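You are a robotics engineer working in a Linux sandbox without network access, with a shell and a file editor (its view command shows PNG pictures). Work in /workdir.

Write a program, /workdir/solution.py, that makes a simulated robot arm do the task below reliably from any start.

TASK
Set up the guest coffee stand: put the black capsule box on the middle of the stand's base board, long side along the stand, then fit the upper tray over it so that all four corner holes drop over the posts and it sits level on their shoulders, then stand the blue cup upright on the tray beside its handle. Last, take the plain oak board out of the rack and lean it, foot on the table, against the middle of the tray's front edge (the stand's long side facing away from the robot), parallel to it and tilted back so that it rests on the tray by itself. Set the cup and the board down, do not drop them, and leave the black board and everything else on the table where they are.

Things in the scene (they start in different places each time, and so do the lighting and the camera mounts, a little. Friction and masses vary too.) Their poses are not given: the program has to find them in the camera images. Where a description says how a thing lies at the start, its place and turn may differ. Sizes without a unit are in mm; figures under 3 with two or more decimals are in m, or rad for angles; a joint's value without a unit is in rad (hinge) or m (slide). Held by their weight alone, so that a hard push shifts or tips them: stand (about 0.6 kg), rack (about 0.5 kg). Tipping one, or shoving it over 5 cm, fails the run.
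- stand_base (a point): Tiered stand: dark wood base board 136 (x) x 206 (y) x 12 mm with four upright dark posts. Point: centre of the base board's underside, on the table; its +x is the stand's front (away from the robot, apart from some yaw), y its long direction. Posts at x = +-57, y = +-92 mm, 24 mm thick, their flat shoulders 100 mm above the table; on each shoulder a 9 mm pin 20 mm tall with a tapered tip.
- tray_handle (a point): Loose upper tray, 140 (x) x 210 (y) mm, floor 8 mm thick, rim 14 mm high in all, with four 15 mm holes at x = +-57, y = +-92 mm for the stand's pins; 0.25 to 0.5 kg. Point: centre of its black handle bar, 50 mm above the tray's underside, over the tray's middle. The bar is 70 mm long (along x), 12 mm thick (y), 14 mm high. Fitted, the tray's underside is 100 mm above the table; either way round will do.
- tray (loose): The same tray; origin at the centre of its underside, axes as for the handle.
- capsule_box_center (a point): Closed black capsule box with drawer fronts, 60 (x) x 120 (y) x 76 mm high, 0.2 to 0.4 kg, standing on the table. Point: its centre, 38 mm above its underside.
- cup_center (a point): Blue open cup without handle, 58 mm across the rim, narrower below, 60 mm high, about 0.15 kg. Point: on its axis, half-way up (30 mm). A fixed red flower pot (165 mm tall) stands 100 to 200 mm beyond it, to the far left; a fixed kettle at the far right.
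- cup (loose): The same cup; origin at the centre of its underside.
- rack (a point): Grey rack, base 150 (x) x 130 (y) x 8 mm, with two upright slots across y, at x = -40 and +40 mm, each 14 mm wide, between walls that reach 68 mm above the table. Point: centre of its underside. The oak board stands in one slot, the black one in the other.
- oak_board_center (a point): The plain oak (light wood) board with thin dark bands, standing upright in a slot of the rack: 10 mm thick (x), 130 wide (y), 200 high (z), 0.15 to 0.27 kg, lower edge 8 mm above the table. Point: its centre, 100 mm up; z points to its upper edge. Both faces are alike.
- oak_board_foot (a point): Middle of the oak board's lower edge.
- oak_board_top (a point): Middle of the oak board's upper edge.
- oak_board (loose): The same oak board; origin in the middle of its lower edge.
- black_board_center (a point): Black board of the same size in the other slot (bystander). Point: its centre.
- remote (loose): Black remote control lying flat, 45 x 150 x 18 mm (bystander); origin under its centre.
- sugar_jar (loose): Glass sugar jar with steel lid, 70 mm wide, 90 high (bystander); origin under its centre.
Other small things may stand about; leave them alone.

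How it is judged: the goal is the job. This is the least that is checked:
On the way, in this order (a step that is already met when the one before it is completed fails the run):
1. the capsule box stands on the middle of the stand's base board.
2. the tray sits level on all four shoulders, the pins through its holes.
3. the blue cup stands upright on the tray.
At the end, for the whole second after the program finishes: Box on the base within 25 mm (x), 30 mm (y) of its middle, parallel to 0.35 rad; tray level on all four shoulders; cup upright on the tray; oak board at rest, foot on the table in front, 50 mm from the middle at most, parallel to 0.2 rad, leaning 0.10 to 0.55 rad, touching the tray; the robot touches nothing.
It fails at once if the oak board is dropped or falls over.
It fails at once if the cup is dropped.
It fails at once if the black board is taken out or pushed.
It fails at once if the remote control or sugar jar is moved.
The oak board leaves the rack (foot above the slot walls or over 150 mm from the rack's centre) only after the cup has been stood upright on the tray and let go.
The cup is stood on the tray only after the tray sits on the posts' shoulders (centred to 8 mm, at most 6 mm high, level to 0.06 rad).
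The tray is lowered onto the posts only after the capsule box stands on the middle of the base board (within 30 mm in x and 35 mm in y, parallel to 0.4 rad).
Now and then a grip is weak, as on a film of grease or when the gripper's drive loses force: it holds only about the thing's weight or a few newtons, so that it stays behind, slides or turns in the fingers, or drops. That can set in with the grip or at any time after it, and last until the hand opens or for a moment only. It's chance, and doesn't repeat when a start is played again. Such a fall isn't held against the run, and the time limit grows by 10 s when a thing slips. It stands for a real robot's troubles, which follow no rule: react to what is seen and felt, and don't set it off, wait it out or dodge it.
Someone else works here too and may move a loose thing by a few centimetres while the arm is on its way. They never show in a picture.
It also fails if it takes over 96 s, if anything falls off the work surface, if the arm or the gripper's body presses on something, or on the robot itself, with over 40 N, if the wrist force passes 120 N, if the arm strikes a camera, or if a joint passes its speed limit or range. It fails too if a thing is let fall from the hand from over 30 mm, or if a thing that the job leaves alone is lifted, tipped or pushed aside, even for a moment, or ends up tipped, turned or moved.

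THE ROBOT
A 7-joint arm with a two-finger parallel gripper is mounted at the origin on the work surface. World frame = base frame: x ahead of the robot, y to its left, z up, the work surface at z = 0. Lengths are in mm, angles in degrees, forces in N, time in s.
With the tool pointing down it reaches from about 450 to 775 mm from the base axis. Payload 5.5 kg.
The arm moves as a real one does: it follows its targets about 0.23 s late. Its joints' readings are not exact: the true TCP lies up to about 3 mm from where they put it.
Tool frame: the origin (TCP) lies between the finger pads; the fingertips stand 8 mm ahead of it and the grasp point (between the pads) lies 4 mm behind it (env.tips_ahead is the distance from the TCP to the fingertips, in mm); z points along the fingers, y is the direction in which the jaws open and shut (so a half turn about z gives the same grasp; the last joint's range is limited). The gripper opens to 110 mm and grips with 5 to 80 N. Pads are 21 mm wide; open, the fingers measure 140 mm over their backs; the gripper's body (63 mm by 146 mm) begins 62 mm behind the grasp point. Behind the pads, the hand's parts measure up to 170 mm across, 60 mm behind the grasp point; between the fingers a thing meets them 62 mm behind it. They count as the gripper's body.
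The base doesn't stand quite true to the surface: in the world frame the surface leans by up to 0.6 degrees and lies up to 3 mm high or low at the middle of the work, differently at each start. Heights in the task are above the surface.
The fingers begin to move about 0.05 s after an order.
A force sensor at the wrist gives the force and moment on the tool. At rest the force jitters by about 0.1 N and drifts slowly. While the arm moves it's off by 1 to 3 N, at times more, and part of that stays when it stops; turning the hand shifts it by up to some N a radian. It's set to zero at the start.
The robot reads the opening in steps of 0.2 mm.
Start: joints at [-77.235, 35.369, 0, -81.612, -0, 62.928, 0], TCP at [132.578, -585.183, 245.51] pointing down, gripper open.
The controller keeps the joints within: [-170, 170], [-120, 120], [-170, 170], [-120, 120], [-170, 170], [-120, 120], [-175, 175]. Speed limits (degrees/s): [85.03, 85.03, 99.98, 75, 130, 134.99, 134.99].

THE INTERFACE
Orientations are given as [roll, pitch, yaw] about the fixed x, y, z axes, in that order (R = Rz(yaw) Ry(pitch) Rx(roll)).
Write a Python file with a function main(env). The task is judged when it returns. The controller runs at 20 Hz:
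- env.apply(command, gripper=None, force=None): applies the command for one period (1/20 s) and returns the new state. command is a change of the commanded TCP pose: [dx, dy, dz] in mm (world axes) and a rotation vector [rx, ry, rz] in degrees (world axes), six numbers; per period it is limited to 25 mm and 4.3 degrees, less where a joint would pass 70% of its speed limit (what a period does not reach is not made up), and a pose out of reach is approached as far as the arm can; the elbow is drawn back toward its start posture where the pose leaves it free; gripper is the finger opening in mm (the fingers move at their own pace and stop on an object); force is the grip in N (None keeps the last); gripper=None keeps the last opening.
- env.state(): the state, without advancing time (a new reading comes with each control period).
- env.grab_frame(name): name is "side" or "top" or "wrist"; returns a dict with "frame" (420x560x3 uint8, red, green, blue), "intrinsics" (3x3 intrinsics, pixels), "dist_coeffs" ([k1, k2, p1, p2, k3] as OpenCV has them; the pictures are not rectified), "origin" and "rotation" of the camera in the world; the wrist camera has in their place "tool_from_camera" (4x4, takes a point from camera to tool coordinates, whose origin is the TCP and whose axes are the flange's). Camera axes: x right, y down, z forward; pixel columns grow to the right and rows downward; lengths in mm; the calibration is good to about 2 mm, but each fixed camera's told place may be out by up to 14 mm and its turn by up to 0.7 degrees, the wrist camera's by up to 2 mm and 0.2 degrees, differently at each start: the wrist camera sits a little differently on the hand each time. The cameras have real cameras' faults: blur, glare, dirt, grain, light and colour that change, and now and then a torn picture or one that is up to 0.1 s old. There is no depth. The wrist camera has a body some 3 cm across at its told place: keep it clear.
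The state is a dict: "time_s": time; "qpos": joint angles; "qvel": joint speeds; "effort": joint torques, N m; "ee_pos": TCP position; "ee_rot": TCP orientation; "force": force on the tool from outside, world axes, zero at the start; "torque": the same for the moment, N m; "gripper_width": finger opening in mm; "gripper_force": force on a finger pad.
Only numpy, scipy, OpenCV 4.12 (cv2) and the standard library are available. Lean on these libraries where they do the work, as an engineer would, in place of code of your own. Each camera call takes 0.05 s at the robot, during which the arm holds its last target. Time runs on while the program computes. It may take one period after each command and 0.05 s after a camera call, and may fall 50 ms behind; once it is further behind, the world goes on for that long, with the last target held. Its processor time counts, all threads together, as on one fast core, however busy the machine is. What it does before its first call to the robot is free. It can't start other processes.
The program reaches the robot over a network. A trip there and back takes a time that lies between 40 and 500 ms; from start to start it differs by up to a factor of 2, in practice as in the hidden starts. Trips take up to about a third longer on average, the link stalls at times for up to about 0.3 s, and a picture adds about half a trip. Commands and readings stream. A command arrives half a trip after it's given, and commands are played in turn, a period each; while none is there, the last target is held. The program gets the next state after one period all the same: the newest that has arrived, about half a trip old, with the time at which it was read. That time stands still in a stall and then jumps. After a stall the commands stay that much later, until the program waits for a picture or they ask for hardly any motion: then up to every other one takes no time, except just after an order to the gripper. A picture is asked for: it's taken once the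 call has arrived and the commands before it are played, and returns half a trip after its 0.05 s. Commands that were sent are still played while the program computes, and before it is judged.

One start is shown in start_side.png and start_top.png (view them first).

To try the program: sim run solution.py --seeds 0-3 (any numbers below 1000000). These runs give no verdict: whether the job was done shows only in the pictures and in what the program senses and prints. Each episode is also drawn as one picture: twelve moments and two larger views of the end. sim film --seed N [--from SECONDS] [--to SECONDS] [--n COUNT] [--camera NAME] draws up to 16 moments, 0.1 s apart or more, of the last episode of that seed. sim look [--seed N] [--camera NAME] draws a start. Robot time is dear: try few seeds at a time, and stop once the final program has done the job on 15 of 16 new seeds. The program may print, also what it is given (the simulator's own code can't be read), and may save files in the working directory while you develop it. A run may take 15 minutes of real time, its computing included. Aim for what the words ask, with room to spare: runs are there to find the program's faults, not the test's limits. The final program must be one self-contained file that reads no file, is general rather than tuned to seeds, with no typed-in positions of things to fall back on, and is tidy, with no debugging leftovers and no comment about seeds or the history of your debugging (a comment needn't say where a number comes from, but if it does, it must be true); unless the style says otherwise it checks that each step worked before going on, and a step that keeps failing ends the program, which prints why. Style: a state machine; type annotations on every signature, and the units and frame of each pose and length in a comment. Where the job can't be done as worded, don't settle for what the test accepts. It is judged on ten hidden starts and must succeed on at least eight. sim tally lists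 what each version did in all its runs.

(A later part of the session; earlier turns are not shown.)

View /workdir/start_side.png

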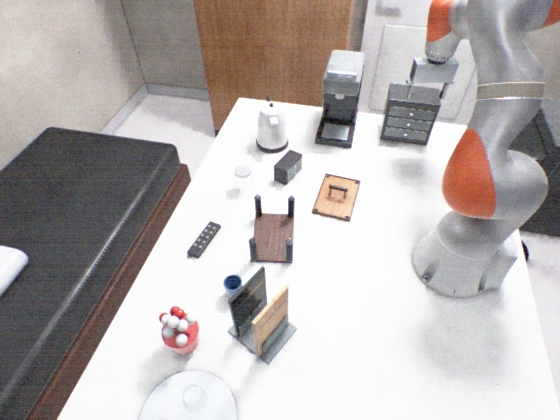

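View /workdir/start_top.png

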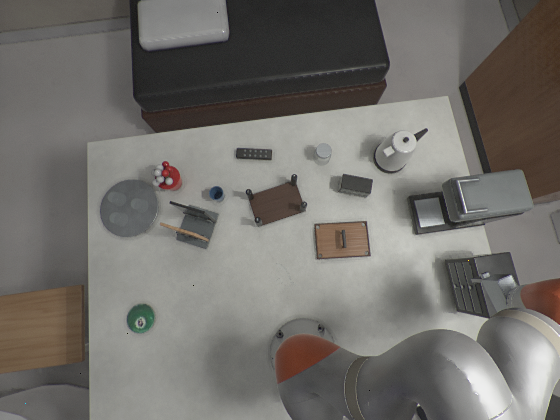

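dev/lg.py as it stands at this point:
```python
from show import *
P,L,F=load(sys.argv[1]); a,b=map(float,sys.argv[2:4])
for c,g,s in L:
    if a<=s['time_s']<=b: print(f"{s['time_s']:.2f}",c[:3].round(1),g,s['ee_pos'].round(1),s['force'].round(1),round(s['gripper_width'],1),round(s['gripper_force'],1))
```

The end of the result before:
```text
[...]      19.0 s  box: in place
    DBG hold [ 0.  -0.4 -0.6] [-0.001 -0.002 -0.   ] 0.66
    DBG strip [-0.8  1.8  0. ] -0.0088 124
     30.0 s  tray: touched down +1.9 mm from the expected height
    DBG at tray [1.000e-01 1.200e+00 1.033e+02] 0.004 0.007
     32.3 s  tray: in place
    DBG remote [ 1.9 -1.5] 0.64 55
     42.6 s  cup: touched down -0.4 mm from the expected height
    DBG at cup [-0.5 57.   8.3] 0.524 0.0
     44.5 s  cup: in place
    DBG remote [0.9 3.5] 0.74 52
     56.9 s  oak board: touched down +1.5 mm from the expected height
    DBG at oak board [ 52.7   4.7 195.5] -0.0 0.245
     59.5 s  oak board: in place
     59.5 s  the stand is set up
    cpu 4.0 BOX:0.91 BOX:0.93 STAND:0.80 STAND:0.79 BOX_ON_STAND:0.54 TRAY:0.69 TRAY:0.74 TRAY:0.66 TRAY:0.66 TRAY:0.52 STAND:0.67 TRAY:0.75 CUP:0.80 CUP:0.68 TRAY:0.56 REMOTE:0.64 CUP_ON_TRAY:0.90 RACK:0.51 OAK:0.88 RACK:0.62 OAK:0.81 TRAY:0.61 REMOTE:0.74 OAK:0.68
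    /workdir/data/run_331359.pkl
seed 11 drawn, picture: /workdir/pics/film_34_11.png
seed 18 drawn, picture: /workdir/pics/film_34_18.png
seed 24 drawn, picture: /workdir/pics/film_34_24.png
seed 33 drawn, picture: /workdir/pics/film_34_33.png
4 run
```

```bash
cd /workdir/dev; python3 lg.py 288646 51.6 53.6; echo; python3 lg.py 303338 23.3 25.2
```

View /workdir/pics/film_34_18.png

View /workdir/pics/film_34_24.png

```text
51.60 [0. 0. 0.] None [439.5 351.3 190.7] [-0.5  1.2 -0. ] 36.1 0.0
51.65 [0. 0. 0.] None [439.5 351.3 188.5] [-0.4  1.3 -0.1] 36.1 0.0
51.71 [0. 0. 0.] None [439.5 351.3 186.6] [-0.3  0.7 -0.4] 36.1 0.0
51.75 [0. 0. 0.] None [439.5 351.3 185.6] [-0.   0.9  0. ] 36.1 0.0
51.81 [0. 0. 0.] None [439.5 351.3 184.7] [-0.   0.3 -0.2] 36.1 0.0
51.85 [0. 0. 0.] None [439.5 351.3 184.2] [ 0.1  0.5 -0.1] 36.1 0.0
51.91 [0. 0. 0.] 0.0 [439.5 351.3 183.8] [-0.2  0.6 -0. ] 36.1 0.0
51.95 [0. 0. 0.] None [439.5 351.3 183.5] [-0.   0.8 -0.1] 36.1 0.0
52.00 [0. 0. 0.] None [439.5 351.3 183.3] [0.1 0.7 0. ] 36.1 0.0
52.05 [0. 0. 0.] None [439.5 351.3 183.2] [-0.1  0.6 -0.1] 31.1 0.0
52.11 [0. 0. 0.] None [439.5 351.3 183.1] [0.  0.6 0.1] 13.4 0.0
52.16 [0. 0. 0.] None [439.5 351.3 183.1] [-0.2  0.4  1.9] 9.9 45.0
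52.20 [0. 0. 0.] None [439.5 351.3 183.1] [-0.3  0.3  2.4] 9.9 45.0
52.25 [0. 0. 0.] None [439.5 351.3 183.1] [-0.4  0.2  2.8] 9.9 45.0
52.31 [0.  0.  1.2] None [439.5 351.3 183.1] [-0.3  0.5  2. ] 9.9 19.0
52.36 [0.  0.  2.5] None [439.5 351.3 183. ] [-0.3  0.6  0.7] 10.1 4.6
52.41 [0.  0.  3.8] None [439.5 351.3 183. ] [-0.1  0.6  0.5] 10.1 3.5
52.46 [0. 0. 5.] None [439.4 351.3 183. ] [-0.2  0.6 -0.5] 10.1 3.4
52.51 [0.  0.  6.2] None [439.4 351.3 183.3] [-0.2  0.8 -1. ] 10.1 3.4
52.55 [0.  0.  7.5] None [439.4 351.3 184. ] [-0.3  0.8 -1. ] 10.1 3.4
52.61 [0.  0.  7.5] None [439.4 351.3 185.8] [ 0.1  1.  -1.4] 10.1 3.4
52.66 [0.  0.  7.5] None [439.4 351.2 188.2] [ 0.3  1.  -1.2] 10.1 3.4
52.71 [0.  0.  7.5] None [439.5 351.2 191.7] [-0.   0.4 -1.3] 10.1 3.4
52.76 [0.  0.  6.7] None [439.5 351.3 196.2] [-0.2  0.3 -1.3] 10.1 3.4
52.81 [0.  0.  5.4] None [439.5 351.3 201.6] [ 0.2  0.2 -1. ] 10.1 3.4
52.85 [0.  0.  4.2] None [439.6 351.3 206.6] [-0.3  0.2 -0.9] 9.9 3.4
52.91 [0.  0.  2.9] None [439.7 351.4 214.1] [-0.1  0.1  0.1] 6.3 0.0
52.96 [0.  0.  1.7] None [439.7 351.4 220.7] [-0.3  1.2  0.2] 2.2 0.0
53.01 [0. 0. 0.] 36 [439.8 351.4 227.1] [-0.5  0.6  0.3] 0.7 0.0
53.05 [0. 0. 0.] None [439.7 351.5 232. ] [-0.3  0.4 -0.1] 0.4 0.0
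53.10 [0. 0. 0.] None [439.8 351.5 237.3] [0.1 0.7 0.6] 0.4 0.0
53.16 [0. 0. 0.] None [439.7 351.5 242.3] [-0.9  0.2  0.5] 7.4 0.0
53.19 [0. 0. 0.] None [439.7 351.4 244.6] [-0.6  0.4  0.9] 17.5 0.0
53.26 [0. 0. 0.] None [439.7 351.4 247.8] [0.  0.1 0.4] 31.4 0.0
53.31 [0. 0. 0.] None [439.6 351.4 249.4] [-0.1  0.7  0.5] 34.5 0.0
53.36 [0.  0.  4.7] None [439.6 351.4 250.5] [-0.1  0.7  0.7] 35.4 0.0
53.41 [0.  0.  4.7] None [439.6 351.3 251.2] [-0.   0.6  0.5] 35.8 0.0
53.46 [0. 0. 0.] 36 [439.5 351.3 251.6] [-0.3  0.7  0.3] 35.8 0.0
53.49 [ 0.   0.  10.5] None [439.5 351.3 251.9] [-0.4  0.6 -0.4] 36.1 0.0
53.55 [ 0.  -0.  15.5] None [439.5 351.3 253.1] [-0.5  0.7 -0.9] 36.1 0.0
53.58 [0. 0. 5.] None [439.5 351.3 254. ] [-0.3  0.7 -0.5] 36.1 0.0
53.58 [0. 0. 0.] None [439.5 351.3 254. ] [-0.3  0.7 -0.5] 36.1 0.0
53.58 [0. 0. 0.] None [439.5 351.3 254. ] [-0.3  0.7 -0.5] 36.1 0.0
53.58 [0. 0. 0.] None [439.5 351.3 254. ] [-0.3  0.7 -0.5] 36.1 0.0
53.58 [0. 0. 0.] None [439.5 351.3 254. ] [-0.3  0.7 -0.5] 36.1 0.0

23.30 [ 0.   0.  -1.7] None [ 419.4 -295.5   62.8] [ 0.2 -0.9 -0.4] 43.9 0.0
23.36 [ 0.   0.  -1.2] None [ 419.3 -295.5   59. ] [-0.  -0.4 -0.3] 43.9 0.0
23.41 [ 0.   0.  -0.6] None [ 419.4 -295.5   55.9] [-0.2 -0.8 -0.4] 43.9 0.0
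23.46 [0. 0. 0.] None [ 419.3 -295.5   53.1] [-0.3 -1.  -0.1] 43.9 0.0
23.51 [0. 0. 0.] None [ 419.3 -295.5   50.6] [-0.5 -0.6 -0.2] 43.9 0.0
23.56 [0. 0. 0.] None [ 419.3 -295.4   48.6] [ 0.4 -0.8 -0.2] 43.9 0.0
23.60 [0. 0. 0.] None [ 419.3 -295.4   47.3] [ 0.2 -0.9  0.2] 43.9 0.0
23.66 [0. 0. 0.] None [ 419.3 -295.4   46. ] [ 0.  -0.6  0.2] 43.9 0.0
23.70 [0. 0. 0.] None [ 419.2 -295.4   45.3] [ 0.1 -0.7 -0. ] 43.9 0.0
23.75 [0. 0. 0.] None [ 419.3 -295.5   44.8] [ 0.3 -0.8  0.1] 43.9 0.0
23.81 [0. 0. 0.] 0.0 [ 419.3 -295.4   44.4] [ 0.2 -0.9  0.1] 43.9 0.0
23.85 [0. 0. 0.] None [ 419.3 -295.4   44.1] [ 0.2 -0.7  0.2] 43.9 0.0
23.91 [0. 0. 0.] None [ 419.3 -295.4   44. ] [ 0.2 -0.6  0. ] 41.0 0.0
23.96 [0. 0. 0.] None [ 419.3 -295.4   43.8] [ 0.3 -0.7 -0.1] 27.1 0.0
24.01 [0. 0. 0.] None [ 419.3 -295.4   43.8] [-1.4 -0.2  0.3] 11.6 50.3
24.05 [0. 0. 0.] None [ 419.3 -295.4   43.8] [-0.6  0.   3.7] 11.6 50.0
24.10 [0. 0. 0.] None [ 419.3 -295.4   43.8] [-0.9  0.3  4.9] 11.6 50.0
24.14 [0.  0.  2.5] None [ 419.3 -295.4   43.8] [-1.   0.3  5.3] 11.6 50.0
24.21 [0. 0. 5.] None [ 419.4 -295.4   43.8] [-0.4  0.   4.1] 11.6 50.0
24.26 [0.  0.  7.5] None [ 419.3 -295.4   43.8] [ 0.5 -0.9 -1.6] 11.9 15.5
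24.31 [0.  0.  5.8] None [ 419.2 -295.4   44.1] [-0.  -1.3 -1.8] 11.9 13.1
24.35 [0.  0.  3.3] None [ 419.2 -295.4   45.1] [ 0.1 -1.3 -2.8] 11.9 12.9
24.40 [0.  0.  0.8] None [ 419.2 -295.4   47.4] [ 0.4 -1.3 -2.6] 11.9 12.9
24.46 [0.  0.  2.8] None [ 419.2 -295.4   51.5] [ 0.2 -1.1 -1.4] 11.9 12.9
24.50 [0.  0.  5.5] None [ 419.3 -295.4   54.9] [ 0.2 -1.  -0.5] 11.9 12.9
24.55 [0.  0.  8.2] None [ 419.4 -295.4   58.6] [-0.1  0.3 -1.1] 11.9 12.9
24.60 [ 0.  0. 11.] None [ 419.4 -295.4   61.9] [-0.3 -0.4 -1.5] 11.6 12.9
24.66 [ 0.   0.  13.8] None [ 419.3 -295.4   66. ] [ 0.4 -0.7 -0.7] 7.2 0.0
24.71 [ 0.   0.  16.5] None [ 419.3 -295.4   70.4] [ 0.2 -0.9 -1.2] 2.5 0.0
24.75 [0. 0. 0.] 44 [ 419.3 -295.5   75.1] [ 0.8 -0.7 -0.7] 1.1 0.0
24.79 [0. 0. 0.] None [ 419.4 -295.4   81. ] [ 0.4  0.4 -1.1] 0.4 0.0
24.85 [0. 0. 0.] None [ 419.5 -295.5   91.5] [ 0.2  0.3 -0.4] 2.0 0.0
24.90 [0. 0. 0.] None [ 419.7 -295.7  100.8] [ 0.8 -0.3  1. ] 14.8 0.0
24.95 [0. 0. 0.] None [ 419.9 -295.8  108.4] [ 0.3 -0.9  1.3] 31.6 0.0
25.01 [0. 0. 0.] None [ 419.8 -295.8  114.8] [ 0.4 -1.   1.3] 40.3 0.0
25.06 [0. 0. 0.] None [ 419.7 -295.7  118.6] [ 0.9 -0.6  1.2] 42.8 0.0
25.11 [0. 0. 0.] None [ 419.6 -295.6  121.2] [ 0.4 -0.8  0.4] 43.5 0.0
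25.15 [0. 0. 0.] None [ 419.5 -295.6  122.6] [ 0.6 -0.8  0.8] 43.9 0.0
```

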